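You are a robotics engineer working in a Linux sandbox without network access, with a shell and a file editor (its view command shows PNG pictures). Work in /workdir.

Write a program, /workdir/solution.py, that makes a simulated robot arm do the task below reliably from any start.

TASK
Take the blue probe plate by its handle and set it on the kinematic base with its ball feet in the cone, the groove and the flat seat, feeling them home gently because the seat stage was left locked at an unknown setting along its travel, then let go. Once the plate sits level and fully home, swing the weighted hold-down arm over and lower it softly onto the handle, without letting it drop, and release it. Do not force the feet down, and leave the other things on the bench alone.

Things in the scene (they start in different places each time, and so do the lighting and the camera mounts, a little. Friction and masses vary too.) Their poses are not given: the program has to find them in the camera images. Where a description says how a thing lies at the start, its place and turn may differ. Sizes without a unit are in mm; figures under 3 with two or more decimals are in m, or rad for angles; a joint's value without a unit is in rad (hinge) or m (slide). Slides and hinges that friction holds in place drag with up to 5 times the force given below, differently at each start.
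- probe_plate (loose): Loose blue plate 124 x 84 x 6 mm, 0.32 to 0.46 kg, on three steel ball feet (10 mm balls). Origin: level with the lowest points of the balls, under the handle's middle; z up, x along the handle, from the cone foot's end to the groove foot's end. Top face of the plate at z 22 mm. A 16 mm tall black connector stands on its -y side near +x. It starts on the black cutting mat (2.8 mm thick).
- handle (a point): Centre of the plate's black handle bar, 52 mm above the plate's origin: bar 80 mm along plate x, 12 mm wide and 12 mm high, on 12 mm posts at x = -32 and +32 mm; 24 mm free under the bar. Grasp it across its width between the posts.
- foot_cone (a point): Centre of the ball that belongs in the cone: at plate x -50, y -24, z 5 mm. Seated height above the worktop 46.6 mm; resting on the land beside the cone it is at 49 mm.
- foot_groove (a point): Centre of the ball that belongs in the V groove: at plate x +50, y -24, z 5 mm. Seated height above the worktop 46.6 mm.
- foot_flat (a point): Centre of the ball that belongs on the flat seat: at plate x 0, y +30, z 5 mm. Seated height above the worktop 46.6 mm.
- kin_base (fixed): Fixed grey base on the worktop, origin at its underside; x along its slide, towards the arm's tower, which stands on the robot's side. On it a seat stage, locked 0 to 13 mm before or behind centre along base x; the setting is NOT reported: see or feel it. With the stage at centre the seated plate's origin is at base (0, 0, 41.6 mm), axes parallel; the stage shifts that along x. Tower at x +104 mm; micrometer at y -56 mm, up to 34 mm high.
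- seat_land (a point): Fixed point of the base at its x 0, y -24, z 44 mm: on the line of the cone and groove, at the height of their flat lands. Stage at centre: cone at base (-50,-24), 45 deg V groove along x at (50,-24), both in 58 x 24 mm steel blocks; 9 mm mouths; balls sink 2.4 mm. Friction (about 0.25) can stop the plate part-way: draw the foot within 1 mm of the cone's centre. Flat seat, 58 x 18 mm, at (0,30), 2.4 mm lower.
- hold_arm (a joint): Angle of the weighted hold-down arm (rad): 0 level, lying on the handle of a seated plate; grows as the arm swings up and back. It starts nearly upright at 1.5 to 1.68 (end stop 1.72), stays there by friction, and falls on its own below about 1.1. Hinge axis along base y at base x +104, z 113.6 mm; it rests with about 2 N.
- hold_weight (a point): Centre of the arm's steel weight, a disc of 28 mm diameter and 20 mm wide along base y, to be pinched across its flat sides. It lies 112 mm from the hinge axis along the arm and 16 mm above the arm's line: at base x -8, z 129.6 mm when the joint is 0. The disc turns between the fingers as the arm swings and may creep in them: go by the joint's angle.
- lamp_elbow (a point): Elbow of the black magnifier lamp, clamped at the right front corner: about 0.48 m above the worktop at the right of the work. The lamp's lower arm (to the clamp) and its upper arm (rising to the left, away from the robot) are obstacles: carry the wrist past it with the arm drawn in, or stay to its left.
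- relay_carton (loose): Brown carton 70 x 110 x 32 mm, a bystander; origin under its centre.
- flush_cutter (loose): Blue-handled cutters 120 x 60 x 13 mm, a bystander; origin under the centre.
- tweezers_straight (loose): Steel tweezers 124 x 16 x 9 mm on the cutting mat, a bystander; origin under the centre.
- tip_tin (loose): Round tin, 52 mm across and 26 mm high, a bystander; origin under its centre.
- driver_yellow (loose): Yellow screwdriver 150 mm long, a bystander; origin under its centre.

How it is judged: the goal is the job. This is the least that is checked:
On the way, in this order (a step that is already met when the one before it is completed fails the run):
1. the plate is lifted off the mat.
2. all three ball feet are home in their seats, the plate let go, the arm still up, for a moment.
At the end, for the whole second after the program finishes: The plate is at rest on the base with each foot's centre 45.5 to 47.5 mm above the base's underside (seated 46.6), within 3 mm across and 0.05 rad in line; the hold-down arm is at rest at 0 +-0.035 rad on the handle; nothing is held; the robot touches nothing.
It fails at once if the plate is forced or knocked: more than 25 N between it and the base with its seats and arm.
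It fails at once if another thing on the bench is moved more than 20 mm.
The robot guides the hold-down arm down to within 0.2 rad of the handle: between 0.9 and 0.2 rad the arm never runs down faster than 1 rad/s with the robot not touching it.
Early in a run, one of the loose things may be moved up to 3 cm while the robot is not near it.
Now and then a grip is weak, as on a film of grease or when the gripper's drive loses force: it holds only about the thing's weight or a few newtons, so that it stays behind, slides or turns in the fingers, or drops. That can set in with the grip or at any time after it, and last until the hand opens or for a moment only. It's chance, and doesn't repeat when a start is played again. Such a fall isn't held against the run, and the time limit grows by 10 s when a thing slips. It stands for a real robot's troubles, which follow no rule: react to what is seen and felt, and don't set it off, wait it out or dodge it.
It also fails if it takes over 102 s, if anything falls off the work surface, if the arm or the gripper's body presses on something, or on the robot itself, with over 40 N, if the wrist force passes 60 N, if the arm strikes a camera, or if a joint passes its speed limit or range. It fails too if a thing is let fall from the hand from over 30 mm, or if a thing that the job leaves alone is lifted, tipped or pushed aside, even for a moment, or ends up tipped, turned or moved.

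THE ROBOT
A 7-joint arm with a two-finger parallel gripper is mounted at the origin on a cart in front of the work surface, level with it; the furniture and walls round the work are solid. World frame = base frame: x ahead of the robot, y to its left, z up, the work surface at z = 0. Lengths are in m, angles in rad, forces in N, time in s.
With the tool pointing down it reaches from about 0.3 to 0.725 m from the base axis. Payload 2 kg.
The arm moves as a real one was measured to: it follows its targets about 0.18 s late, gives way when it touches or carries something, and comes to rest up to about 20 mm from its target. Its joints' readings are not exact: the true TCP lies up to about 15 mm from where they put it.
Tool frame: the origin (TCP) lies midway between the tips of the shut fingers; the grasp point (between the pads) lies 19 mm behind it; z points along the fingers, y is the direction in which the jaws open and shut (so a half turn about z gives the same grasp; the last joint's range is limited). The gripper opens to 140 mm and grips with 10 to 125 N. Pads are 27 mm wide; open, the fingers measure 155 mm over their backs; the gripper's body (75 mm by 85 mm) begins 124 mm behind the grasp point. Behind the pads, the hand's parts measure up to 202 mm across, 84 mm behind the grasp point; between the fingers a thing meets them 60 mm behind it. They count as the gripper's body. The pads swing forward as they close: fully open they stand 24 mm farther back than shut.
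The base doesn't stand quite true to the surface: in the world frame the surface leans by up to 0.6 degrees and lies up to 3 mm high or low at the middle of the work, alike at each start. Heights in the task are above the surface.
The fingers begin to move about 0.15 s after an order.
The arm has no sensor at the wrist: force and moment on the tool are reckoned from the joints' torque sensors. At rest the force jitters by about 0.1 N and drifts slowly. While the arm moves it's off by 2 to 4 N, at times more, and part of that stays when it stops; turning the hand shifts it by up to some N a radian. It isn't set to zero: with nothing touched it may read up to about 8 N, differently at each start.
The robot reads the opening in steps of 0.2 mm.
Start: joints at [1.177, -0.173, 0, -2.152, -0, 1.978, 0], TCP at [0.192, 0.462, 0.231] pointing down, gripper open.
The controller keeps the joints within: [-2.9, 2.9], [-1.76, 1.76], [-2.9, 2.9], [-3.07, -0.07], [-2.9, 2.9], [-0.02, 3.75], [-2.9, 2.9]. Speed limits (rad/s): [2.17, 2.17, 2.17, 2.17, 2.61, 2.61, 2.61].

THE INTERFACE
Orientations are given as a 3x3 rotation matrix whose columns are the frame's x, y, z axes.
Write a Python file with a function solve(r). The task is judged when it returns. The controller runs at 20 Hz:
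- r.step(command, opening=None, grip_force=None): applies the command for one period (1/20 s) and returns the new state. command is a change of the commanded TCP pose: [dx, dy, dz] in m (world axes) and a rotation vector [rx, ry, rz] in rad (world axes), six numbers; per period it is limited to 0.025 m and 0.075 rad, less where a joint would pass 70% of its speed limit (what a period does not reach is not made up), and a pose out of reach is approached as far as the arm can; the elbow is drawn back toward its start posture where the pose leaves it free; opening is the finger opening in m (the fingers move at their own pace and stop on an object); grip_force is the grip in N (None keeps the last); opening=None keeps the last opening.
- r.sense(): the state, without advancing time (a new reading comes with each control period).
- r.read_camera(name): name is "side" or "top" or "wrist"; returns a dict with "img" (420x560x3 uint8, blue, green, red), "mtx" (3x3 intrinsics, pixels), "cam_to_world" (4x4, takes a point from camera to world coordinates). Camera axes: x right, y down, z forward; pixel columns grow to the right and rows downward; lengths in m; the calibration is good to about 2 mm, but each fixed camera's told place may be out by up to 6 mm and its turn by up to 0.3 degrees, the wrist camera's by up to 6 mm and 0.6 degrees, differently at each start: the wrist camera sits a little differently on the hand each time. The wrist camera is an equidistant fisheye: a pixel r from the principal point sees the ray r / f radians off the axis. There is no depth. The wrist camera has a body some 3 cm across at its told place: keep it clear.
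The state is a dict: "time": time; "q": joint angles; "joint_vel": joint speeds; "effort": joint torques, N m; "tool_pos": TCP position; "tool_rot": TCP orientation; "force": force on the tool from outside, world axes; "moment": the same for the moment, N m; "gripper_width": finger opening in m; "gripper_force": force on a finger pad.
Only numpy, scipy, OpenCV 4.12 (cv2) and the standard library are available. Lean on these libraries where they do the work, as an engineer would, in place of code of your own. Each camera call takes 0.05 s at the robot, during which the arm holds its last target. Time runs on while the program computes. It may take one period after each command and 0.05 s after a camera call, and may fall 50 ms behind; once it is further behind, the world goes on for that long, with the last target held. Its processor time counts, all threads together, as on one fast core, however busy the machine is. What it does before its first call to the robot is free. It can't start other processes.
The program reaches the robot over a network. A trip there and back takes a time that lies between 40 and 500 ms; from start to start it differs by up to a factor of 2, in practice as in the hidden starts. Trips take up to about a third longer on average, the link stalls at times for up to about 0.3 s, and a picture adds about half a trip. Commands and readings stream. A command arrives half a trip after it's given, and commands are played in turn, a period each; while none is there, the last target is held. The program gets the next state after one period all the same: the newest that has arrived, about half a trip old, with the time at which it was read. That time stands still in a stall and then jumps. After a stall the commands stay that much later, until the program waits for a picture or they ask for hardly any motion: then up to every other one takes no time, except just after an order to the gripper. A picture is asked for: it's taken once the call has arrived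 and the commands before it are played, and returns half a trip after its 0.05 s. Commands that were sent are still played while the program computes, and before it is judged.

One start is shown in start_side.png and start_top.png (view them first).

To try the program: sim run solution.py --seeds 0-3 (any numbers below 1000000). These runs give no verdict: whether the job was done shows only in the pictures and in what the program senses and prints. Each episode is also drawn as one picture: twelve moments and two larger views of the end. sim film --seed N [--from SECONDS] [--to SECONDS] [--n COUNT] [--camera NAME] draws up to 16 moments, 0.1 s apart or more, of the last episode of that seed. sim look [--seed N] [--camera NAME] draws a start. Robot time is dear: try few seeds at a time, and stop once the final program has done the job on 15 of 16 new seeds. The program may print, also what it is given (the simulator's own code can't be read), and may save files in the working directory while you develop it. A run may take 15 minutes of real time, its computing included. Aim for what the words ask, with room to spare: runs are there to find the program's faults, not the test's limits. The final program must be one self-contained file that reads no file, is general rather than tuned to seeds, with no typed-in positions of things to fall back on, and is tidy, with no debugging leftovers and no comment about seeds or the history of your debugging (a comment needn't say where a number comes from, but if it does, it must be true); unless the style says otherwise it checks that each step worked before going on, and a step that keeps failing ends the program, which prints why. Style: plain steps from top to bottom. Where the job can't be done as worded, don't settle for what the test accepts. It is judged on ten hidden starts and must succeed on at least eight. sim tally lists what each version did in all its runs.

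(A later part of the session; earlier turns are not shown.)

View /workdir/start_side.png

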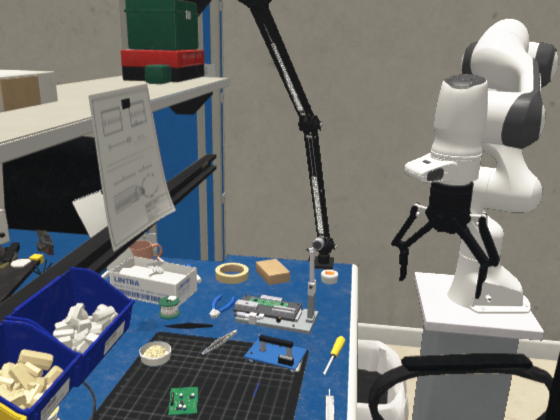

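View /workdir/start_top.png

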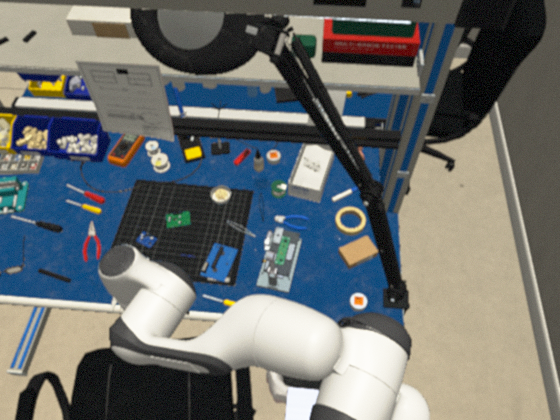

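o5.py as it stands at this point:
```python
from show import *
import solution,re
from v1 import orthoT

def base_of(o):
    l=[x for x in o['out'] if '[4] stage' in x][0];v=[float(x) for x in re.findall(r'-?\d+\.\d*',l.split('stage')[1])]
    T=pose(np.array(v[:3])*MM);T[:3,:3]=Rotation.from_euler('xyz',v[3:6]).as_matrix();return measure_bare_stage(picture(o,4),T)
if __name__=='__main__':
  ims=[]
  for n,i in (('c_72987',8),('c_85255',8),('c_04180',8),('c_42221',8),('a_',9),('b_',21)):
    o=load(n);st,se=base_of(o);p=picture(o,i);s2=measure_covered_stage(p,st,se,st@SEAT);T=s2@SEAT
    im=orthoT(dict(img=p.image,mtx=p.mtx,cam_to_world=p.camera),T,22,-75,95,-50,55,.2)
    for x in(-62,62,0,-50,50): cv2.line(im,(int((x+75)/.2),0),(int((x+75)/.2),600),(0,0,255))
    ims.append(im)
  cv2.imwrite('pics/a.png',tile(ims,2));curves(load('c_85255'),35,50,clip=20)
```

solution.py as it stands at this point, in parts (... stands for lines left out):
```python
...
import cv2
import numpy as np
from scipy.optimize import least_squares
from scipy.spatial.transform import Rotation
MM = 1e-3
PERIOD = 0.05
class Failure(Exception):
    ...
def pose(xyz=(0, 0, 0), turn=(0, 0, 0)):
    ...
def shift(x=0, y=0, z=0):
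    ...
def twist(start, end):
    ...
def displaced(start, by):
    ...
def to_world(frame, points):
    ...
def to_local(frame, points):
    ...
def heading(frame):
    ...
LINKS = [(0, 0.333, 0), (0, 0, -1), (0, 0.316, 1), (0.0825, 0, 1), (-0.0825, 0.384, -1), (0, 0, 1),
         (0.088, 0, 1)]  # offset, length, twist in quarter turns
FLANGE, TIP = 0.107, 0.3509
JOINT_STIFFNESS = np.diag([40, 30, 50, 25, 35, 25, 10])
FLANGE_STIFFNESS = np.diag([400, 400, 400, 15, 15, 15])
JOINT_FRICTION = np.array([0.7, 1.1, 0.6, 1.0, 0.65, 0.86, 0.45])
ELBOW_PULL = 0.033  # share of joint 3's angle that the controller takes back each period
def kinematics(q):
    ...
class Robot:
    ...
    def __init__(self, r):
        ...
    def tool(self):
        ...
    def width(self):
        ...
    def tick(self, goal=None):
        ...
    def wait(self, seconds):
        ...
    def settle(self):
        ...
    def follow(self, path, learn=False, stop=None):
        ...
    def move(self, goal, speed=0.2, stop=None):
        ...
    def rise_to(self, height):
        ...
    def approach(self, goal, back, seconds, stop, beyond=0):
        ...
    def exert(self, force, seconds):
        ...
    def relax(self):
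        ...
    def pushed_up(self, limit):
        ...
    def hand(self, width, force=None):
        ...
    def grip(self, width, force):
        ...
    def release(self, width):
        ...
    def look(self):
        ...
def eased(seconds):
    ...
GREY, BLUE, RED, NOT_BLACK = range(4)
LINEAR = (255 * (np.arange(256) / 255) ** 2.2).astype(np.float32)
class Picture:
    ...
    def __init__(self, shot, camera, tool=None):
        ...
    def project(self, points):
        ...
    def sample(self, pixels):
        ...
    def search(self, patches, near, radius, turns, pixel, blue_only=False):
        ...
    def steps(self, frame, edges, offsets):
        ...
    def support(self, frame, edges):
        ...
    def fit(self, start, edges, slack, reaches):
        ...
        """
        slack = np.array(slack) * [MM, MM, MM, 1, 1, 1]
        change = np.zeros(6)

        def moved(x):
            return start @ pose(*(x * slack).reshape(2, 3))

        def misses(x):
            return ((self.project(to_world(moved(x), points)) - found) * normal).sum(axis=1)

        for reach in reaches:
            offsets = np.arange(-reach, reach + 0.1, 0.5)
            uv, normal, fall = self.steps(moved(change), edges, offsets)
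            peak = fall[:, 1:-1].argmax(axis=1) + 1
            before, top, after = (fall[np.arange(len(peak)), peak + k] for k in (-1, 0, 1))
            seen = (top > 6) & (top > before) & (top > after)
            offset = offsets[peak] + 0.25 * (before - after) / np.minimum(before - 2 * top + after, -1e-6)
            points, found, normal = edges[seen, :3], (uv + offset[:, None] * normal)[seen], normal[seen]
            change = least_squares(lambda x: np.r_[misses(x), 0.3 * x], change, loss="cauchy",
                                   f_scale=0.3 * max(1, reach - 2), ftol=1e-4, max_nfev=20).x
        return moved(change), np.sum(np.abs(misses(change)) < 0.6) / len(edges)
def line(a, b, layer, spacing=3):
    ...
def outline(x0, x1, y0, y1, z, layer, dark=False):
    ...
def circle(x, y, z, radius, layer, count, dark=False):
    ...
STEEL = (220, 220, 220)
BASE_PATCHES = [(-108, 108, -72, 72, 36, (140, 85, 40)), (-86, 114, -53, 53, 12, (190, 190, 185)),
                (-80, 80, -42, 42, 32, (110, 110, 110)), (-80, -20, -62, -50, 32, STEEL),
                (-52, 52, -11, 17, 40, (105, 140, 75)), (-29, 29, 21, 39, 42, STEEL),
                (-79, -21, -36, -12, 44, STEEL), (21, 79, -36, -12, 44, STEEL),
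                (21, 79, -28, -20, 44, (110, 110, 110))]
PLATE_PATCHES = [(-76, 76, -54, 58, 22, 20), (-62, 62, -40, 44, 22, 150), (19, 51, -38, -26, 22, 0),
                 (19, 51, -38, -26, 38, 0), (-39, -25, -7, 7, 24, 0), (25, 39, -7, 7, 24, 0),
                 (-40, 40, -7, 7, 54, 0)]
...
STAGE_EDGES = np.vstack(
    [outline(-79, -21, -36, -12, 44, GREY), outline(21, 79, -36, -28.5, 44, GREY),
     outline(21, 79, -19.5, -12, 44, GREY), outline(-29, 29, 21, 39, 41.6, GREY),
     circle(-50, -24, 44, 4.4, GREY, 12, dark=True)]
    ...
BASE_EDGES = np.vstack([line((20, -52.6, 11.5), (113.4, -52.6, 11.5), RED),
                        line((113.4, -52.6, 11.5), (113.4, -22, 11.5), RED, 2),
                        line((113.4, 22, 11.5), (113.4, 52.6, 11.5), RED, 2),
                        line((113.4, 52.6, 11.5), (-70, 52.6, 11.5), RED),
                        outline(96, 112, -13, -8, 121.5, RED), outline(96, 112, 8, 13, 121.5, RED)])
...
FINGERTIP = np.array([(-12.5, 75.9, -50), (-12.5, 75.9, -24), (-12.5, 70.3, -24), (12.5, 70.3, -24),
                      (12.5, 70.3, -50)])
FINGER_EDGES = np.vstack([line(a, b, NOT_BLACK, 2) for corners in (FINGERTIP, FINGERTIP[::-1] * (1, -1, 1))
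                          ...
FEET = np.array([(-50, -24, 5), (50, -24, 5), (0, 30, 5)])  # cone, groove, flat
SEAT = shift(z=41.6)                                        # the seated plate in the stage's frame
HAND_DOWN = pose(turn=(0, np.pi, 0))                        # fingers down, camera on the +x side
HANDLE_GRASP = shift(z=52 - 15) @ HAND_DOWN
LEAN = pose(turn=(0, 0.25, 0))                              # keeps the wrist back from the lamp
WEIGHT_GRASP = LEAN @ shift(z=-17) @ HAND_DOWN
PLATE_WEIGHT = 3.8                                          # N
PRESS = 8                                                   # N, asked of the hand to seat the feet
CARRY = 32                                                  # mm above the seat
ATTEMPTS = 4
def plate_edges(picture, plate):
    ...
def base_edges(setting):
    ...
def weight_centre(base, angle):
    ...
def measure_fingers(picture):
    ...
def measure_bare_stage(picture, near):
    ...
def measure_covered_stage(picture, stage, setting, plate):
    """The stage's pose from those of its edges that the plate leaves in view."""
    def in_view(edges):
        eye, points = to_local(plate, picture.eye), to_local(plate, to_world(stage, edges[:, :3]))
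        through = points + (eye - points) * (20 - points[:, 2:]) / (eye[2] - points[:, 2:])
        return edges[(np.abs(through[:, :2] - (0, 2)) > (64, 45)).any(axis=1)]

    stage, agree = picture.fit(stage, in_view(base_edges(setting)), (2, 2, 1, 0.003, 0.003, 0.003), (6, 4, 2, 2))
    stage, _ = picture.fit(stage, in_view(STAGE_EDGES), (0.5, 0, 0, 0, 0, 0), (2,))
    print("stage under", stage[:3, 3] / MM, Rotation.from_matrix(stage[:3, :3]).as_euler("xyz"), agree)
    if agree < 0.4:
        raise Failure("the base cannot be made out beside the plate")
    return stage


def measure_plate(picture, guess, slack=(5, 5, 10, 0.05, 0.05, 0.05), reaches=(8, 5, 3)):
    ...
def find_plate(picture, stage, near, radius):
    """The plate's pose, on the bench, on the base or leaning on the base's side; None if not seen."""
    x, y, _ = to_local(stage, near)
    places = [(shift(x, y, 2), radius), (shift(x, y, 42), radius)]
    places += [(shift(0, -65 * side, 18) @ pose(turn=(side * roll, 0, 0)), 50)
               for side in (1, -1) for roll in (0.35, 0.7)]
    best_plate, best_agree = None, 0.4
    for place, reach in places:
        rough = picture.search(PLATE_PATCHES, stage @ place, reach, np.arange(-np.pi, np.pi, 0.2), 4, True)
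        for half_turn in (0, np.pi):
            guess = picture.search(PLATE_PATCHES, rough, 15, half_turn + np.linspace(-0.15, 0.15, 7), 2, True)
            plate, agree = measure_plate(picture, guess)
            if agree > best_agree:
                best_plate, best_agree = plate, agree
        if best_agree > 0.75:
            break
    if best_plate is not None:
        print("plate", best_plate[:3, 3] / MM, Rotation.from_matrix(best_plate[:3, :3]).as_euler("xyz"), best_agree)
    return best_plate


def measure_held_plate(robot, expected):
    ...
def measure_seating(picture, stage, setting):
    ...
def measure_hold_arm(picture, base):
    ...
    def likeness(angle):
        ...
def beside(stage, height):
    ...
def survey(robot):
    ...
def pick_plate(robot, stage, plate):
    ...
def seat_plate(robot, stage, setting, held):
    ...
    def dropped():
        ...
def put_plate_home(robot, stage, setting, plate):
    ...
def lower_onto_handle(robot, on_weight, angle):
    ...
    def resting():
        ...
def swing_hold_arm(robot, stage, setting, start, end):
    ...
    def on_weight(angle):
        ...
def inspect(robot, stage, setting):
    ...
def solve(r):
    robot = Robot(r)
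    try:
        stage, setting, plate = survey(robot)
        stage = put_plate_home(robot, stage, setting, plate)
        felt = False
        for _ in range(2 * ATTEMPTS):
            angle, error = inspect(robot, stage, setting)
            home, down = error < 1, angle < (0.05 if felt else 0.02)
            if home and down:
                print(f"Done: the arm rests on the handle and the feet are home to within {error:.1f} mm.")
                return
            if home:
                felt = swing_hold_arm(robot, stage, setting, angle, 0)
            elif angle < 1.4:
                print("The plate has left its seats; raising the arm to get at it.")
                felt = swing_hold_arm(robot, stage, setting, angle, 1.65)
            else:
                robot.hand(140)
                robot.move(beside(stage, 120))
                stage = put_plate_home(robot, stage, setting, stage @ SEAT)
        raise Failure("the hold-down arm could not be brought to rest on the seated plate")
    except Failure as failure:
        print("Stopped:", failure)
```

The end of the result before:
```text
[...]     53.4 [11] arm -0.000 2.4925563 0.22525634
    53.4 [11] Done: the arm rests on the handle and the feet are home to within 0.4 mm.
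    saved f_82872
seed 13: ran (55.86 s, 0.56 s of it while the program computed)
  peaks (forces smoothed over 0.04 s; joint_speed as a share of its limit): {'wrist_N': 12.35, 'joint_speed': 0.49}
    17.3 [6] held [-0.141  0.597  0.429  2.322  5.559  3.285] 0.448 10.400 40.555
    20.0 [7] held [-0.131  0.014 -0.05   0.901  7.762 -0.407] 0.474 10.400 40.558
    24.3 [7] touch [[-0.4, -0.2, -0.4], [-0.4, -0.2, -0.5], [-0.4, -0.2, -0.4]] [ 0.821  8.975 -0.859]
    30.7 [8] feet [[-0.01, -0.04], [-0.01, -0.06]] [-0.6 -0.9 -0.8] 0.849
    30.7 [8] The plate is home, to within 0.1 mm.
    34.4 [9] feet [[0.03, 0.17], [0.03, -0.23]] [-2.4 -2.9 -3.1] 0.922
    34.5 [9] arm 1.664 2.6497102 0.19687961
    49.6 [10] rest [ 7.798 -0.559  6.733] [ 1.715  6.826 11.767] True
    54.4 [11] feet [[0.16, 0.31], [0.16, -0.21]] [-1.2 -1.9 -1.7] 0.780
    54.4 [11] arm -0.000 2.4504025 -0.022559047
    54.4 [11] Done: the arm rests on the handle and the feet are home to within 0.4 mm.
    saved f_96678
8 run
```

```bash
cd /workdir; cat > o11.py <<'E'
from o5 import *
import solution
solution.print=lambda *a:None
ims=[]
for n,i in (('f_20323',11),('f_20323',13),('f_93055',14),('f_19268',9)):
    o=load(n);st,se=base_of(o);p=picture(o,i);pl,_=measure_plate(p,st@SEAT);s2=measure_covered_stage(p,st,se,pl)
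    print(n,twist(st,s2)*1e3,twist(st@SEAT,pl)*1e3)
    E=base_edges(se);uv=p.project(to_world(s2,E[:,:3]));c=np.int32(uv.min(0))-8
    im=cv2.resize(p.image[c[1]:c[1]+190,c[0]:c[0]+110],None,fx=5,fy=5,interpolation=cv2.INTER_CUBIC)
    for u in uv: cv2.circle(im,np.int32((u-c+.5)*5),1,(0,0,255),-1)
    ims.append(im)
cv2.imwrite('pics/a.png',tile(ims,4))
E
python3 o11.py
```

View /workdir/pics/a.png

```text
f_20323 [-2.895  1.488  3.889 -0.374 -0.511 -1.693] [-2.406  0.763 -0.581 14.247 -3.436 -4.426]
f_20323 [ -3.176   2.783  11.899 -13.803   2.438  -2.305] [ -2.252   0.596  -1.102   8.372 -13.525  -1.68 ]
f_93055 [-4.229  2.118  2.641 -0.494  1.477 -1.943] [-2.997  0.954 -3.459 16.766 -3.813 -4.696]
f_19268 [-2.031  2.104  1.004  4.096  6.777 -3.868] [-1.692  1.687 -0.178  4.781  0.321 -3.201]
```

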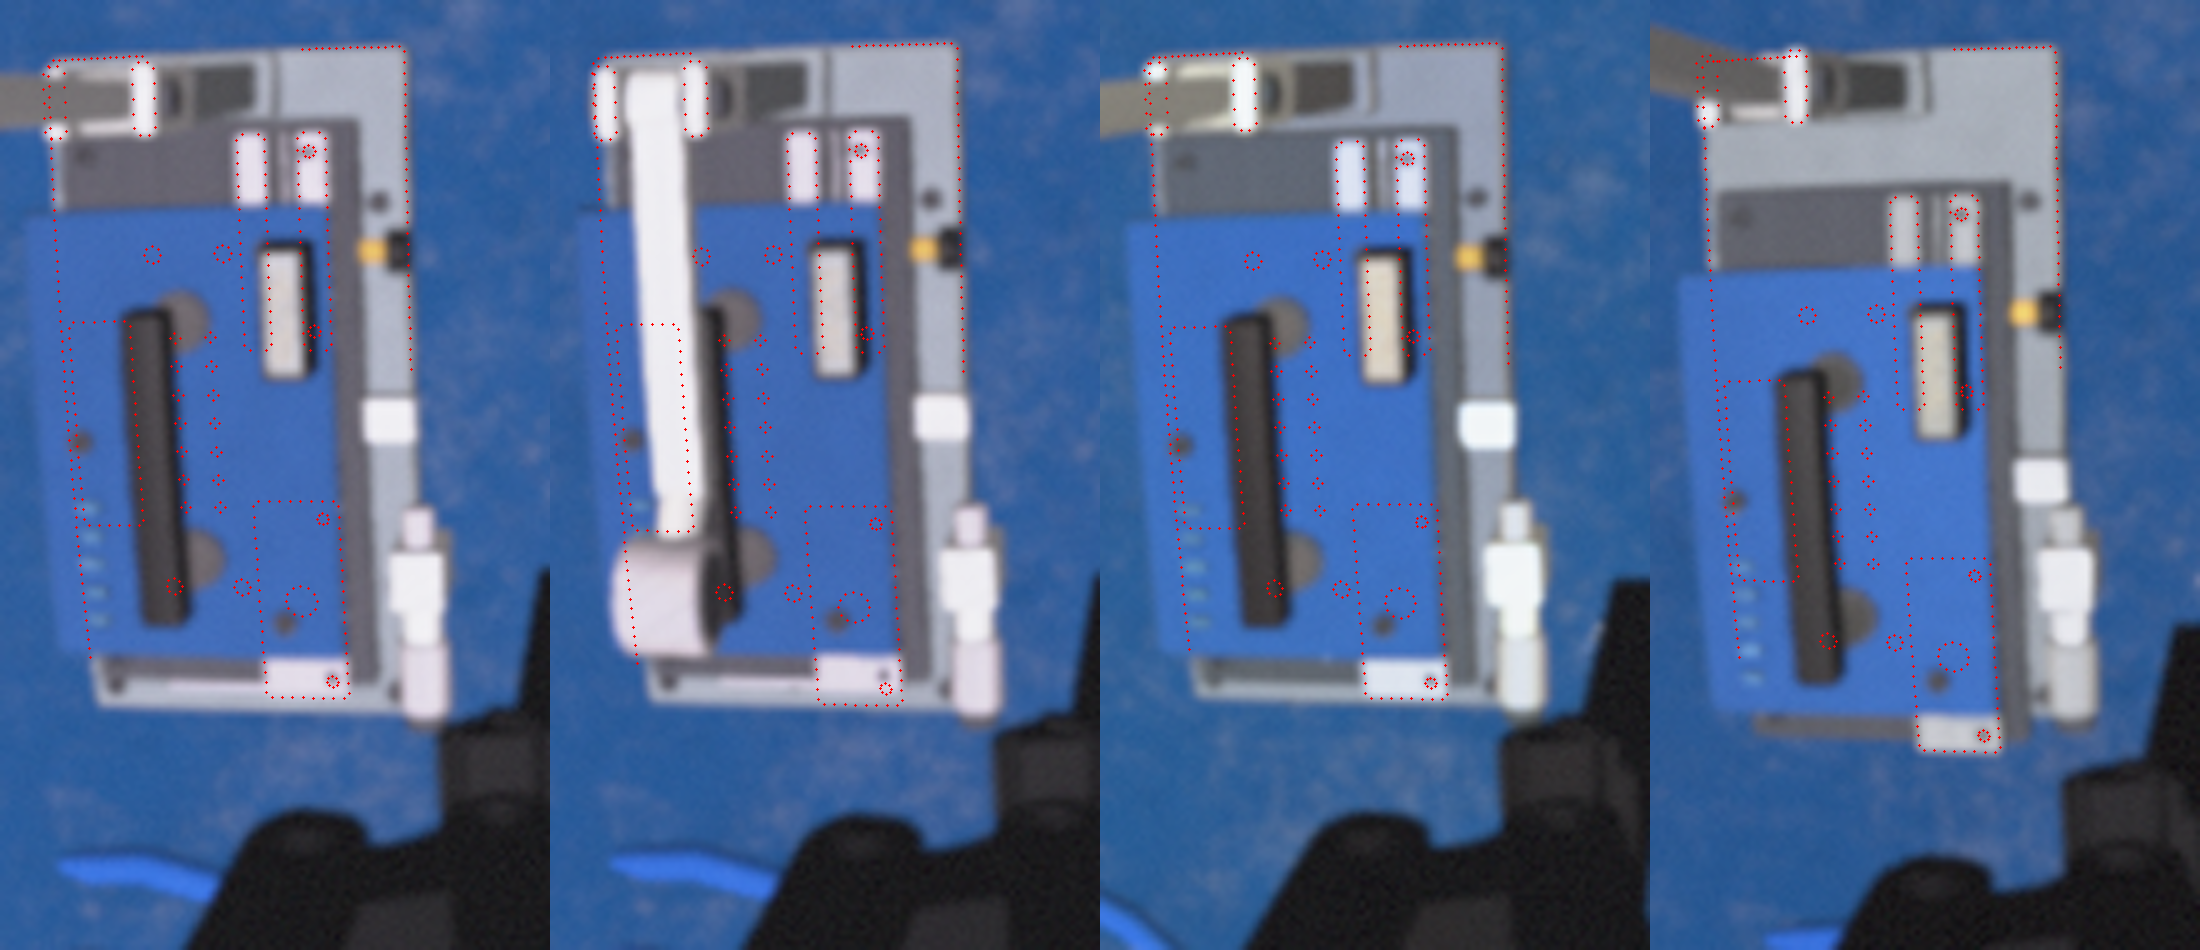

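```bash
cd /workdir; python3 - <<'E'
s=open('solution.py').read()
def rep(a,b):
    global s
    assert s.count(a)==1,a
    s=s.replace(a,b)
rep('''        def misses(x):
            return ((self.project(to_world(moved(x), points)) - found) * normal).sum(axis=1)
''','''        def misses(x):
            return ((self.project(to_world(moved(x), points)) - found) * normal).sum(axis=1)

        def residuals(x):
            """Stray edge points count for little; leaving the start always counts in full."""
            return np.r_[tolerance * np.arctan(misses(x) / tolerance), x]
''')
rep('''            change = least_squares(lambda x: np.r_[misses(x), 0.3 * x], change, loss="cauchy",
                                   f_scale=0.3 * max(1, reach - 2), ftol=1e-4, max_nfev=20).x
''','''            tolerance = 0.5 * max(1, reach - 2)
            change = least_squares(residuals, change, ftol=1e-4, max_nfev=20).x
''')
rep("(2, 2, 1, 0.003, 0.003, 0.003), (6, 4, 2, 2))","COV[0], (6, 4, 2, 2))")
rep("(0.5, 0, 0, 0, 0, 0), (2,))","(1, 0, 0, 0, 0, 0), (2,))")
s+="\nCOV=[(4, 4, 1, 0.01, 0.01, 0.005)]\n"
open('solution.py','w').write(s)
E
cat > o12.py <<'E'
from o5 import *
import solution
solution.print=lambda *a:None
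V=[]
for f in sorted(glob.glob('d/[cef]_*.pkl')):
    o=pickle.load(open(f,'rb'));st,se=base_of(o)
    for l in o['out']:
        m=re.match(r'\S+ \[(\d+)\] feet ',l)
        if m: p=picture(o,int(m[1]));V.append((f[2:9],p,st,se,p.eye[2]>.42))
for cov in [(4,4,1,.01,.01,.005),(4,4,.5,.01,.01,.005),(4,4,.5,.005,.005,.005),(4,4,0,.01,.01,.005)]:
    solution.COV[0]=cov;R={0:[],1:[]}
    for n,p,st,se,far in V:
        s2,e=measure_seating(p,st,se);R[int(far)].append((e,(s2[2,3]-st[2,3])*1e3))
    for k in R: a=np.array(R[k]);print(cov,k,len(a),'err mean %.2f'%a[:,0].mean(),np.sort(a[:,0])[-5:].round(2),'dz',a[:,1].min().round(1),a[:,1].max().round(1))
E
python3 o12.py
```

```text
(4, 4, 1, 0.01, 0.01, 0.005) 0 20 err mean 0.16 [0.22 0.24 0.24 0.25 0.3 ] dz -0.2 0.4
(4, 4, 1, 0.01, 0.01, 0.005) 1 31 err mean 0.31 [0.4  0.48 0.6  0.63 0.78] dz -0.3 0.8
(4, 4, 0.5, 0.01, 0.01, 0.005) 0 20 err mean 0.16 [0.22 0.22 0.23 0.25 0.3 ] dz -0.1 0.1
(4, 4, 0.5, 0.01, 0.01, 0.005) 1 31 err mean 0.30 [0.4  0.49 0.55 0.57 0.75] dz -0.1 0.2
(4, 4, 0.5, 0.005, 0.005, 0.005) 0 20 err mean 0.14 [0.2  0.22 0.23 0.24 0.29] dz -0.1 0.1
(4, 4, 0.5, 0.005, 0.005, 0.005) 1 31 err mean 0.32 [0.42 0.58 0.62 0.63 0.75] dz -0.1 0.2
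(4, 4, 0, 0.01, 0.01, 0.005) 0 20 err mean 0.16 [0.22 0.22 0.22 0.23 0.29] dz -0.0 0.0
(4, 4, 0, 0.01, 0.01, 0.005) 1 31 err mean 0.30 [0.4  0.51 0.56 0.57 0.72] dz -0.1 -0.0
```

```bash
cd /workdir; python3 - <<'E'
import re
s=open('solution.py').read()
s=s.replace("COV[0]","(4, 4, 0.5, 0.008, 0.008, 0.005)").replace("\nCOV=[(4, 4, 1, 0.01, 0.01, 0.005)]\n","").replace("error < 1, angle","error < 1.3, angle")
s=s.replace('''    if best_plate is not None:
        print("plate"''','''    print("plate"''')
s=''.join(l for l in s.splitlines(True) if not re.match(r'\s*print\("(fingers|stage|stage under|plate|held|feet|arm|grasp miss|touch|draw|rest)",',l))
open('solution.py','w').write(s)
E
cat solution.py
```

```text
"""Seat the probe plate on the kinematic base, then lower the hold-down arm onto its handle.

Poses are 4x4 matrices in metres; the shapes of things are written in millimetres.
"""
import cv2
import numpy as np
from scipy.optimize import least_squares
from scipy.spatial.transform import Rotation

MM = 1e-3
PERIOD = 0.05


class Failure(Exception):
    """A step did not work; the text says why."""


# ---------------------------------------------------------------- poses

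def pose(xyz=(0, 0, 0), turn=(0, 0, 0)):
    result = np.eye(4)
    result[:3, :3] = Rotation.from_rotvec(turn).as_matrix()
    result[:3, 3] = xyz
    return result


def shift(x=0, y=0, z=0):
    """A translation given in millimetres."""
    return pose(np.array([x, y, z]) * MM)


def twist(start, end):
    """Translation and rotation vector, in world axes, that lead from one pose to another."""
    turn = Rotation.from_matrix(end[:3, :3] @ start[:3, :3].T).as_rotvec()
    return np.r_[end[:3, 3] - start[:3, 3], turn]


def displaced(start, by):
    result = pose(start[:3, 3] + by[:3], by[3:])
    result[:3, :3] = result[:3, :3] @ start[:3, :3]
    return result


def to_world(frame, points):
    return np.asarray(points) * MM @ frame[:3, :3].T + frame[:3, 3]


def to_local(frame, points):
    return (np.asarray(points) - frame[:3, 3]) @ frame[:3, :3] / MM


def heading(frame):
    return np.arctan2(frame[1, 0], frame[0, 0])


# ---------------------------------------------------------------- the robot

LINKS = [(0, 0.333, 0), (0, 0, -1), (0, 0.316, 1), (0.0825, 0, 1), (-0.0825, 0.384, -1), (0, 0, 1),
         (0.088, 0, 1)]  # offset, length, twist in quarter turns
FLANGE, TIP = 0.107, 0.3509
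JOINT_STIFFNESS = np.diag([40, 30, 50, 25, 35, 25, 10])
FLANGE_STIFFNESS = np.diag([400, 400, 400, 15, 15, 15])
JOINT_FRICTION = np.array([0.7, 1.1, 0.6, 1.0, 0.65, 0.86, 0.45])
ELBOW_PULL = 0.033  # share of joint 3's angle that the controller takes back each period


def kinematics(q):
    """The tool's pose, its Jacobian and the arm's stiffness in joint space."""
    frame, axes, origins = np.eye(4), [], []
    for (offset, length, quarter), angle in zip(LINKS, q):
        ca, sa, c, s = 1 - abs(quarter), quarter, np.cos(angle), np.sin(angle)
        frame = frame @ np.array([[c, -s, 0, offset], [s * ca, c * ca, -sa, -length * sa],
                                  [s * sa, c * sa, ca, length * ca], [0, 0, 0, 1]])
        axes.append(frame[:3, 2])
        origins.append(frame[:3, 3])
    at_flange, at_tip = (np.c_[np.cross(axes, origins[-1] + reach * axes[-1] - origins), axes].T
                         for reach in (FLANGE, TIP))
    frame[:3, 3] += TIP * axes[-1]
    return frame, at_tip, JOINT_STIFFNESS + at_flange.T @ FLANGE_STIFFNESS @ at_flange


class Robot:
    """Drives the soft arm: its target is led by what joint friction, sag and the load will take."""

    def __init__(self, r):
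        self.r = r
        self.state = r.sense()
        self.goal = self.sent = self.tool
        self.q = np.array(self.state["q"])  # joint angles that belong to the goal
        self.way = np.zeros(7)              # direction in which each joint was last asked to turn
        self.lead = np.zeros(7)             # the same, smoothed
        self.trim = np.zeros(7)             # learnt joint torques that cancel the sag
        self.force = np.zeros(3)            # force that the hand is to exert
        self.lever = np.zeros(3)            # where it is to act, from the tool's origin
        self.opening = self.grip_force = None
        self.camera_fix = np.eye(4)
        self.mount = np.linalg.inv(self.tool) @ r.read_camera("wrist")["cam_to_world"]

    @property
    def tool(self):
        result = pose(self.state["tool_pos"])
        result[:3, :3] = self.state["tool_rot"]
        return result

    @property
    def width(self):
        return self.state["gripper_width"] / MM

    def tick(self, goal=None):
        """One control period. With a goal the joints are helped over their friction."""
        planned, jacobian, stiffness = kinematics(self.q)
        inverse = np.linalg.pinv(jacobian)
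        if goal is not None:
            self.goal = goal
        turn = inverse @ twist(planned, self.goal)
        turn -= ELBOW_PULL * self.q[2] * (np.eye(7) - inverse @ jacobian)[:, 2]
        self.q = self.q + turn
        if goal is not None:
            self.way = np.where(np.abs(turn) > 2e-5, np.sign(turn), self.way)
        self.lead += np.clip(self.way - self.lead, -0.5, 0.5)
        wrench = np.r_[self.force, np.cross(self.lever, self.force)]
        torque = self.trim + JOINT_FRICTION * self.lead + jacobian.T @ wrench
        step = twist(self.sent, displaced(self.goal, jacobian @ np.linalg.solve(stiffness, torque)))
        step /= max(1, np.linalg.norm(step[:3]) / 0.022, np.linalg.norm(step[3:]) / 0.065,
                    np.abs(inverse @ step).max() / 0.065)
        self.sent = displaced(self.sent, step)
        self.state = self.r.step(step, self.opening, self.grip_force)

    def wait(self, seconds):
        for _ in range(round(seconds / PERIOD)):
            self.tick()

    def settle(self):
        """Wait until the hand has come to rest."""
        self.wait(0.25)
        for _ in range(10):
            before, time = self.tool, self.state["time"]
            self.wait(0.1)
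            if self.state["time"] > time and np.linalg.norm(twist(before, self.tool)[:3]) < 0.2 * MM:
                return

    def follow(self, path, learn=False, stop=None):
        """Go along a list of goals, one a period. Returns False if stop() ended it early."""
        force = np.array(self.state["force"])
        for i, goal in enumerate(path):
            self.tick(goal)
            if np.linalg.norm(self.state["force"] - force) > 22:
                self.tick(self.tool)
                raise Failure("the hand ran into something")
            if stop and stop():
                self.goal = self.tool
                return False
            if learn and i >= 10:
                # The readings are late, so the miss is taken from the nearest of the recent goals.
                misses = np.array([twist(self.tool, past) for past in path[i - 10:i - 4]])
                sizes = np.linalg.norm(misses[:, :3], axis=1)
                miss = misses[sizes.argmin()] / max(1, sizes.min() / (3 * MM))
                _, jacobian, stiffness = kinematics(self.q)
                self.trim += 0.09 * stiffness @ np.linalg.pinv(jacobian) @ miss
        return True

    def move(self, goal, speed=0.2, stop=None):
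        start, way = self.goal, twist(self.goal, goal)
        seconds = 0.4 + max(np.linalg.norm(way[:3]) / speed, np.linalg.norm(way[3:]) / 0.7)
        return self.follow([displaced(start, way * u) for u in eased(seconds)], stop=stop)

    def rise_to(self, height):
        self.move(pose((0, 0, max(height - self.goal[2, 3], 0))) @ self.goal)

    def approach(self, goal, back, seconds, stop, beyond=0):
        """Come onto a pose from back (a vector in mm), then sink by beyond (mm) to meet what is there.

        Every joint is kept turning one way, so that its friction is constant and can be trimmed out.
        """
        _, jacobian, _ = kinematics(self.q)
        senses = np.where(self.way[[0, 1, 0, 3, 4, 5, 6]] < 0, -1, 1)
        slant = jacobian @ (senses * [0.005, 0, 0.005, 0, 0.01, 0, 0.015]) - np.r_[back * MM, 0, 0, 0]
        path = [displaced(goal, -slant * u ** 1.4) for u in np.linspace(1, 0, round(seconds / PERIOD))]
        rest = [shift(z=-depth) @ goal for depth in np.linspace(0, beyond, 12)]
        return (self.move(path[0], stop=stop) and self.follow(path, learn=True, stop=stop)
                and self.follow(rest, stop=stop))

    def exert(self, force, seconds):
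        """Change the force that the hand exerts, smoothly."""
        start = self.force
        for u in eased(seconds):
            self.force = start + (np.asarray(force) - start) * u
            self.tick()

    def relax(self):
        """Stay where the hand is, without straining against what it touches."""
        self.goal = self.tool
        self.way[:] = 0
        self.wait(0.3)

    def pushed_up(self, limit):
        """A test for follow(): has the upward force on the hand risen by limit (N) since now?"""
        start = self.state["force"][2]
        return lambda: self.state["force"][2] - start > limit

    def hand(self, width, force=None):
        self.opening, self.grip_force = width * MM, force

    def grip(self, width, force):
        """Close the fingers. Returns whether they firmly hold something of this width (mm)."""
        self.hand(0, force)
        self.wait(0.7)
        self.settle()
        return abs(self.width - width) < 3 and self.state["gripper_force"] > force / 2

    def release(self, width):
        self.hand(width)
        self.force = np.zeros(3)
        for _ in range(20):
            self.wait(0.1)
            if self.width > width - 3:
                return
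        raise Failure("the fingers do not open")

    def look(self):
        self.settle()
        shot = self.r.read_camera("wrist")
        tool = shot["cam_to_world"] @ np.linalg.inv(self.mount)
        return Picture(shot, tool @ self.camera_fix @ self.mount, tool)


def eased(seconds):
    u = np.linspace(0, 1, round(seconds / PERIOD) + 1)[1:]
    return u * u * (3 - 2 * u)


# ---------------------------------------------------------------- pictures

GREY, BLUE, RED, NOT_BLACK = range(4)
LINEAR = (255 * (np.arange(256) / 255) ** 2.2).astype(np.float32)


class Picture:
    """A camera image. One that comes with the tool's pose is from the wrist's fisheye."""

    def __init__(self, shot, camera, tool=None):
        self.image, self.mtx, self.camera, self.tool = shot["img"], shot["mtx"], camera, tool
        self.eye = camera[:3, 3]
        # In linear light a blurred edge stays where it is.
        b, g, r = cv2.split(cv2.GaussianBlur(cv2.LUT(self.image, LINEAR), (0, 0), 0.6))
        black = np.percentile(g[::4, ::4], 8) + 0.1
        self.layers = cv2.merge([(b + g + r) / 3, b - r, r, 60 * np.log(np.clip(g / black, 0.5, 6))])

    def project(self, points):
        p = (points - self.eye) @ self.camera[:3, :3]
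        off_axis = np.hypot(p[..., :1], p[..., 1:2]) + 1e-12
        scale = 1 / p[..., 2:] if self.tool is None else np.arctan2(off_axis, p[..., 2:]) / off_axis
        return p[..., :2] * scale * np.diag(self.mtx)[:2] + self.mtx[:2, 2]

    def sample(self, pixels):
        """The layers' values at a two-dimensional array of pixels."""
        return cv2.remap(self.layers, pixels.astype(np.float32), None, cv2.INTER_CUBIC,
                         borderMode=cv2.BORDER_REPLICATE)

    def search(self, patches, near, radius, turns, pixel, blue_only=False):
        """Coarse pose of a thing, by matching a painted likeness at a pixel size given in mm.

        It is sought in the xy plane of the pose near, within radius (mm) and at the given turns.
        patches are (x0, x1, y0, y1, z, colour) rectangles; the first one is the backdrop.
        """
        x0, x1, y0, y1, height, _ = patches[0]
        half = int((radius + np.hypot(max(-x0, x1), max(-y0, y1))) / pixel)
        grid = np.arange(-half, half + 1) * pixel
        plane = np.dstack([*np.meshgrid(grid, grid), np.full((len(grid),) * 2, height)])
        uv = self.project(to_world(near, plane)).astype(np.float32)
        source = self.layers[..., BLUE] if blue_only else self.image.astype(np.float32)
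        view = cv2.remap(cv2.GaussianBlur(source, (0, 0), 0.8), uv, None, cv2.INTER_LINEAR)
        best_score, best_pose = -1, None
        for turn in turns:
            frame = near @ pose(turn=(0, 0, turn))
            eye = to_local(frame, self.eye)
            likeness = np.zeros((y1 - y0, x1 - x0) + view.shape[2:], np.float32)
            for a0, a1, b0, b1, z, colour in patches:
                corner = (height - z) * eye[:2] / (eye[2] - z) - (x0, y0)
                cv2.rectangle(likeness, np.int32(corner + (a0, b0)), np.int32(corner + (a1, b1)), colour, -1)
            likeness = cv2.resize(likeness, None, fx=1 / pixel, fy=1 / pixel, interpolation=cv2.INTER_AREA)
            spin = cv2.getRotationMatrix2D((half, half), np.degrees(turn), 1)
            scores = cv2.matchTemplate(cv2.warpAffine(view, spin, view.shape[:2]), likeness,
                                       cv2.TM_CCOEFF_NORMED)
            _, score, _, (u, v) = cv2.minMaxLoc(scores)
            if score > best_score:
                best_score = score
                best_pose = frame @ shift((u + 0.5 - half) * pixel - x0, (v + 0.5 - half) * pixel - y0)
        return best_pose

    def steps(self, frame, edges, offsets):
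        """The edge points' pixels, their normals, and the fall in brightness at offsets along these."""
        uv = self.project(to_world(frame, edges[:, :3]))
        along = self.project(to_world(frame, edges[:, :3] + 0.1 * edges[:, 3:6])) - uv
        normal = np.c_[-along[:, 1], along[:, 0]] / np.linalg.norm(along, axis=1, keepdims=True)
        spots = uv[:, None] + np.r_[offsets - 0.5, offsets + 0.5][:, None] * normal[:, None]
        inner, outer = np.split(self.sample(spots)[np.arange(len(uv)), :, edges[:, 6].astype(int)], 2, axis=1)
        return uv, normal, inner - outer

    def support(self, frame, edges):
        """How strongly the picture shows these edges just where they would be."""
        return np.tanh(self.steps(frame, edges, np.zeros(1))[2] / 30).mean()

    def fit(self, start, edges, slack, reaches):
        """Refine a pose on its edges. Returns it with the share of the edge points that agree.

        slack is the doubt about the start along (mm) and about (rad) its own axes, and reaches
        says how many pixels to look to either side, round by round.
        """
        slack = np.array(slack) * [MM, MM, MM, 1, 1, 1]
        change = np.zeros(6)

        def moved(x):
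            return start @ pose(*(x * slack).reshape(2, 3))

        def misses(x):
            return ((self.project(to_world(moved(x), points)) - found) * normal).sum(axis=1)

        def residuals(x):
            """Stray edge points count for little; leaving the start always counts in full."""
            return np.r_[tolerance * np.arctan(misses(x) / tolerance), x]

        for reach in reaches:
            offsets = np.arange(-reach, reach + 0.1, 0.5)
            uv, normal, fall = self.steps(moved(change), edges, offsets)
            peak = fall[:, 1:-1].argmax(axis=1) + 1
            before, top, after = (fall[np.arange(len(peak)), peak + k] for k in (-1, 0, 1))
            seen = (top > 6) & (top > before) & (top > after)
            offset = offsets[peak] + 0.25 * (before - after) / np.minimum(before - 2 * top + after, -1e-6)
            points, found, normal = edges[seen, :3], (uv + offset[:, None] * normal)[seen], normal[seen]
            tolerance = 0.5 * max(1, reach - 2)
            change = least_squares(residuals, change, ftol=1e-4, max_nfev=20).x
< truncated lines 333-410 >
...rk=True),
                      circle(32, 0, 22.8, 8.35, BLUE, 16, dark=True)]
                     + [circle(fx, fy, 23.3, 3.35, BLUE, 8, dark=True) for fx, fy, _ in FEET[[0, 2]]])


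def base_edges(setting):
    """All edges of the base, in the stage's frame."""
    return np.vstack([STAGE_EDGES, BASE_EDGES - [setting, 0, 0, 0, 0, 0, 0]])


def weight_centre(base, angle):
    """The hold-down weight's centre, with the base's axes."""
    c, s = np.cos(angle), np.sin(angle)
    return base @ shift(104 - 112 * c + 16 * s, 0, 113.6 + 112 * s + 16 * c)


# ---------------------------------------------------------------- finding the things

def measure_fingers(picture):
    """Where the open fingers appear, from where they should (mm), with the share of agreeing edges."""
    shifts = [picture.tool @ shift(x, y) for x in range(-8, 9) for y in range(-8, 9)]
    guess = max(shifts, key=lambda frame: picture.support(frame, FINGER_EDGES))
    fingers, agree = picture.fit(guess, FINGER_EDGES, (5, 5, 5, 0, 0, 0.005), (6, 4, 3, 2))
    return to_local(picture.tool, fingers[:3, 3]), agree


def measure_bare_stage(picture, near):
    """The stage's pose and its setting (mm) along the base, from a picture with nothing on it."""
    guess = picture.search(BASE_PATCHES, near, 35, np.linspace(-0.2, 0.2, 11), 2)
    stage, _ = picture.fit(guess, STAGE_EDGES, (5, 5, 10, 0, 0, 0.05), (6, 4, 3, 2))
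    setting = 0
    for span, reaches in ((16, (4, 3, 2)), (4, (2,)), (1, (2,))):
        setting = max(setting + np.linspace(-span, span, 25),
                      key=lambda s: picture.support(stage @ shift(-s), BASE_EDGES))
        stage, agree = picture.fit(stage, base_edges(setting), (5, 5, 5, 0.03, 0.03, 0.03), reaches)
    if agree < 0.5:
        raise Failure("the base cannot be found")
    return stage, setting


def measure_covered_stage(picture, stage, setting, plate):
    """The stage's pose from those of its edges that the plate leaves in view."""
    def in_view(edges):
        eye, points = to_local(plate, picture.eye), to_local(plate, to_world(stage, edges[:, :3]))
        through = points + (eye - points) * (20 - points[:, 2:]) / (eye[2] - points[:, 2:])
        return edges[(np.abs(through[:, :2] - (0, 2)) > (64, 45)).any(axis=1)]

    stage, agree = picture.fit(stage, in_view(base_edges(setting)), (4, 4, 0.5, 0.008, 0.008, 0.005), (6, 4, 2, 2))
    stage, _ = picture.fit(stage, in_view(STAGE_EDGES), (1, 0, 0, 0, 0, 0), (2,))
    if agree < 0.4:
        raise Failure("the base cannot be made out beside the plate")
    return stage


def measure_plate(picture, guess, slack=(5, 5, 10, 0.05, 0.05, 0.05), reaches=(8, 5, 3)):
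    plate, _ = picture.fit(guess, plate_edges(picture, guess), slack, reaches)
    return picture.fit(plate, plate_edges(picture, plate), slack, (2, 2))


def find_plate(picture, stage, near, radius):
    """The plate's pose, on the bench, on the base or leaning on the base's side; None if not seen."""
    x, y, _ = to_local(stage, near)
    places = [(shift(x, y, 2), radius), (shift(x, y, 42), radius)]
    places += [(shift(0, -65 * side, 18) @ pose(turn=(side * roll, 0, 0)), 50)
               for side in (1, -1) for roll in (0.35, 0.7)]
    best_plate, best_agree = None, 0.4
    for place, reach in places:
        rough = picture.search(PLATE_PATCHES, stage @ place, reach, np.arange(-np.pi, np.pi, 0.2), 4, True)
        for half_turn in (0, np.pi):
            guess = picture.search(PLATE_PATCHES, rough, 15, half_turn + np.linspace(-0.15, 0.15, 7), 2, True)
            plate, agree = measure_plate(picture, guess)
            if agree > best_agree:
                best_plate, best_agree = plate, agree
        if best_agree > 0.75:
            break
    return best_plate


def measure_held_plate(robot, expected):
    """A picture, and the plate's pose in the tool's frame; None for it if it is not seen there."""
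    picture = robot.look()
    fits = [measure_plate(picture, picture.tool @ expected @ shift(z=-drop)) for drop in (0, 12)]
    plate, agree = max(fits, key=lambda fit: fit[1])
    return picture, np.linalg.inv(picture.tool) @ plate if agree > 0.3 else None


def measure_seating(picture, stage, setting):
    """The stage's pose, and how far (mm) the feet are from the cone's centre and the groove's line."""
    plate, agree = measure_plate(picture, stage @ SEAT)
    if agree < 0.45 or np.linalg.norm(to_local(stage @ SEAT, plate[:3, 3])) > 15:
        return stage, np.inf
    stage = measure_covered_stage(picture, stage, setting, plate)
    x, y, _ = to_local(stage @ SEAT, plate[:3, 3])
    level = stage @ SEAT @ pose((x * MM, y * MM, 0), (0, 0, heading(plate) - heading(stage)))
    level, _ = measure_plate(picture, level, (2, 2, 0, 0, 0, 0.02), (3,))
    off = to_local(stage @ SEAT, to_world(level, FEET)) - FEET
    return stage, max(np.hypot(*off[0, :2]), abs(off[1, 1]))


def measure_hold_arm(picture, base):
    """The hold-down arm's angle, from its weight: a bright drum with a dark, rimmed face on its -y side."""
    turns = np.arange(24) * np.pi / 12
    face, rim = (np.c_[radius * np.cos(turns), np.full(24, -11), radius * np.sin(turns)] for radius in (7.5, 12))
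    drum = np.array([(x, y, 12.5) for x in np.linspace(-6, 6, 6) for y in np.linspace(-6, 6, 4)])

    def likeness(angle):
        pixels = picture.project(to_world(weight_centre(base, angle), [face, rim, drum]))
        on_face, on_rim, on_drum = np.log(np.maximum(picture.sample(pixels)[..., RED], 1))
        return (np.minimum(on_rim - on_face, 1).mean() - on_face.std()
                + np.minimum(on_drum - on_face.mean(), 2).mean() - on_drum.std())

    angles = np.arange(-0.08, 1.75, 0.008)
    scores = [likeness(angle) for angle in angles]
    if max(scores) < 1:
        raise Failure("the hold-down arm's weight cannot be seen")
    return angles[np.argmax(scores)]


# ---------------------------------------------------------------- the steps

def beside(stage, height):
    """A pose to the left of the base, where the wrist can rise and sink clear of the lamp."""
    return stage @ shift(20, -140, height) @ HAND_DOWN


def survey(robot):
    """Find the base and the plate, and where the wrist camera really sits."""
    shot = robot.r.read_camera("top")
    towards_robot = np.pi + np.linspace(-0.75, 0.75, 11)
    base = Picture(shot, shot["cam_to_world"]).search(BASE_PATCHES, shift(x=500), 450, towards_robot, 4)

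    robot.hand(140)
    robot.move(beside(base, 260), speed=0.25)
    overview = robot.look()
    stage, _ = measure_bare_stage(overview, base)
    plate = find_plate(overview, stage, robot.goal[:3, 3], 200)
    if plate is None:
        robot.move(beside(stage @ shift(-50, -60), 220))
        plate = find_plate(robot.look(), stage, robot.goal[:3, 3], 200)
    if plate is None:
        raise Failure("the plate cannot be found")

    robot.move(beside(stage, 120))
    robot.move(stage @ SEAT @ shift(z=CARRY) @ HANDLE_GRASP)
    offset, agree = max(measure_fingers(overview), measure_fingers(robot.look()), key=lambda fit: fit[1])
    if agree > 0.55:
        robot.camera_fix = shift(*-offset)
    else:
        print("The fingertips are not clearly seen; going by the camera's told place.")
    stage, setting = measure_bare_stage(robot.look(), stage)
    return stage, setting, plate


def pick_plate(robot, stage, plate):
    """Lift the plate to carrying height. Returns its pose in the tool's frame, or None on a slip."""
    grasp = plate @ HANDLE_GRASP
    robot.hand(36)
    if not robot.approach(grasp, 35 * plate[:3, 2], 1.8, robot.pushed_up(10)):
        print("The fingers touched something on the way to the handle.")
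        return None
    if not robot.grip(11, 40):
        print("The fingers got no firm hold of the handle.")
        return None

    rise = max((stage @ SEAT)[2, 3] / MM + CARRY - plate[2, 3] / MM, 20)
    expected = np.linalg.inv(robot.tool) @ plate
    robot.force, robot.lever = np.array([0, 0, PLATE_WEIGHT]), np.zeros(3)
    if not robot.move(shift(z=rise) @ grasp, speed=0.08, stop=lambda: robot.width < 7):
        print("The plate slipped out of the fingers as it was lifted.")
        return None
    _, held = measure_held_plate(robot, expected)
    if held is None or np.linalg.norm(to_world(expected, (0, 0, 52)) - to_world(held, (0, 0, 52))) > 4 * MM:
        print("The plate slid in the fingers; setting it down for a new grip.")
        if robot.width > 7:
            robot.move(grasp, speed=0.025, stop=robot.pushed_up(7))
            robot.settle()
        return None
    return held


def seat_plate(robot, stage, setting, held):
    """Carry the plate over the seats, lower it and feel the feet home. The fingers stay shut."""
    def dropped():
        return robot.width < 7

    robot.move(stage @ SEAT @ shift(z=CARRY) @ np.linalg.inv(held), speed=0.13, stop=dropped)
    picture, seen = measure_held_plate(robot, held)
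    if dropped():
        print("The plate slipped out of the fingers on the way.")
        return
    if seen is not None:
        held = seen
        stage = measure_covered_stage(picture, stage, setting, picture.tool @ held)

    touched = robot.pushed_up(8)
    robot.approach(stage @ SEAT @ np.linalg.inv(held), 24 * stage[:3, 2], 3.2,
                   stop=lambda: touched() or dropped(), beyond=3)
    if dropped():
        print("The plate slipped out of the fingers over the base.")
        return

    # Bear down lightly, a little towards the cone foot, and draw the feet along the groove each
    # way. The pull is enough to take a foot down the cone's wall, but not up the other side.
    robot.relax()
    robot.lever = to_world(robot.goal @ held, (-10, -5, 5)) - robot.goal[:3, 3]
    robot.exert((0, 0, -PRESS), 0.6)
    _, jacobian, _ = kinematics(robot.q)
    for sense in (1, -1, 1):
        pull = sense * stage[:3, 0]
        robot.way = np.sign(np.linalg.pinv(jacobian) @ np.r_[pull, 0, 0, 0]) * [0.85, 0.85, 0.85, 0.85, 0, 0.85, 0]
        robot.exert(2.5 * pull - (0, 0, PRESS), 0.4)
        robot.wait(0.45)
    robot.way[:] = 0
    robot.exert((0, 0, 0), 0.4)


def put_plate_home(robot, stage, setting, plate):
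    """Pick, seat, let go and look, until the plate is seen to be home. Returns the stage's pose."""
    travel = (stage @ SEAT @ shift(z=CARRY) @ HANDLE_GRASP)[2, 3]
    for _ in range(ATTEMPTS):
        above = plate @ shift(z=35) @ HANDLE_GRASP
        above[2, 3] = max(above[2, 3], travel)
        robot.move(above)
        plate = find_plate(robot.look(), stage, plate[:3, 3], 45)
        if plate is None:
            raise Failure("the plate is no longer where it was seen")

        held = pick_plate(robot, stage, plate)
        if held is not None:
            seat_plate(robot, stage, setting, held)
        robot.release(36)
        robot.rise_to(travel)
        robot.release(140)

        picture = robot.look()
        stage, error = measure_seating(picture, stage, setting)
        if error < 0.65:
            print(f"The plate is home, to within {error:.1f} mm.")
            return stage
        plate = find_plate(picture, stage, robot.goal[:3, 3], 90)
        if plate is None:
            robot.move(beside(stage, 140))
            plate = find_plate(robot.look(), stage, robot.goal[:3, 3], 150)
        if plate is None:
            raise Failure("the plate was lost and cannot be found standing on its feet")
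        print("The plate is not home yet; taking it again.")
    raise Failure(f"the plate was not home after {ATTEMPTS} attempts")


def lower_onto_handle(robot, on_weight, angle):
    """Lead the weight on down until the handle stops the hand. Returns whether it did."""
    robot.settle()
    pressing, track = robot.pushed_up(2.5), []

    def resting():
        time, height = robot.state["time"], robot.tool[2, 3]
        track.append((time, height))
        sunk = np.interp(time - 0.5, *np.transpose(track)) - height
        return time - track[0][0] > 1 and sunk < 1.5 * MM and pressing()

    # The disc may have crept in the fingers, so the path runs on past the level arm.
    path = [on_weight(a) for a in np.arange(angle, -0.4, -0.1 * PERIOD)]
    lowest = on_weight(-0.25)[2, 3]
    robot.follow(path, stop=lambda: resting() or robot.width < 15 or robot.tool[2, 3] < lowest)
    return resting() and robot.width > 15


def swing_hold_arm(robot, stage, setting, start, end):
    """Pinch the weight, lead the arm to an angle and let go. Returns whether the handle was felt."""
    def on_weight(angle):
        return weight_centre(stage @ shift(-setting), angle) @ WEIGHT_GRASP

    robot.move(shift(z=65) @ on_weight(start))
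    stage = measure_covered_stage(robot.look(), stage, setting, stage @ SEAT)
    pause = end if end > 0 else min(start, 0.2)
    swing = [on_weight(start + (pause - start) * u) for u in eased(0.5 + 2.5 * abs(pause - start))]
    felt = False
    if not (robot.approach(on_weight(start), 45 * stage[:3, 2], 1.8, robot.pushed_up(10)) and robot.grip(20, 25)):
        print("The fingers got no firm hold of the weight.")
    elif not robot.follow(swing, stop=lambda: robot.width < 15):
        print("The weight slipped out of the fingers.")
    elif end == 0:
        felt = lower_onto_handle(robot, on_weight, pause)
        if not felt:
            print("The handle was not felt under the arm.")
    robot.relax()
    robot.release(50)
    robot.rise_to(max(robot.goal[2, 3], on_weight(0)[2, 3]) + 65 * MM)
    return felt


def inspect(robot, stage, setting):
    """From beside the base: the hold-down arm's angle, and the seating error in mm."""
    robot.hand(50)
    robot.move(beside(stage, max(to_local(stage, robot.goal[:3, 3])[2], 120)))
    robot.move(beside(stage, 260))
    picture = robot.look()
    seen, error = measure_seating(picture, stage, setting)
    return measure_hold_arm(picture, seen @ shift(-setting)), error


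def solve(r):
    robot = Robot(r)
    try:
        stage, setting, plate = survey(robot)
        stage = put_plate_home(robot, stage, setting, plate)
        felt = False
        for _ in range(2 * ATTEMPTS):
            angle, error = inspect(robot, stage, setting)
            home, down = error < 1.3, angle < (0.05 if felt else 0.02)
            if home and down:
                print(f"Done: the arm rests on the handle and the feet are home to within {error:.1f} mm.")
                return
            if home:
                felt = swing_hold_arm(robot, stage, setting, angle, 0)
            elif angle < 1.4:
                print("The plate has left its seats; raising the arm to get at it.")
                felt = swing_hold_arm(robot, stage, setting, angle, 1.65)
            else:
                robot.hand(140)
                robot.move(beside(stage, 120))
                stage = put_plate_home(robot, stage, setting, stage @ SEAT)
        raise Failure("the hold-down arm could not be brought to rest on the seated plate")
    except Failure as failure:
        print("Stopped:", failure)
```

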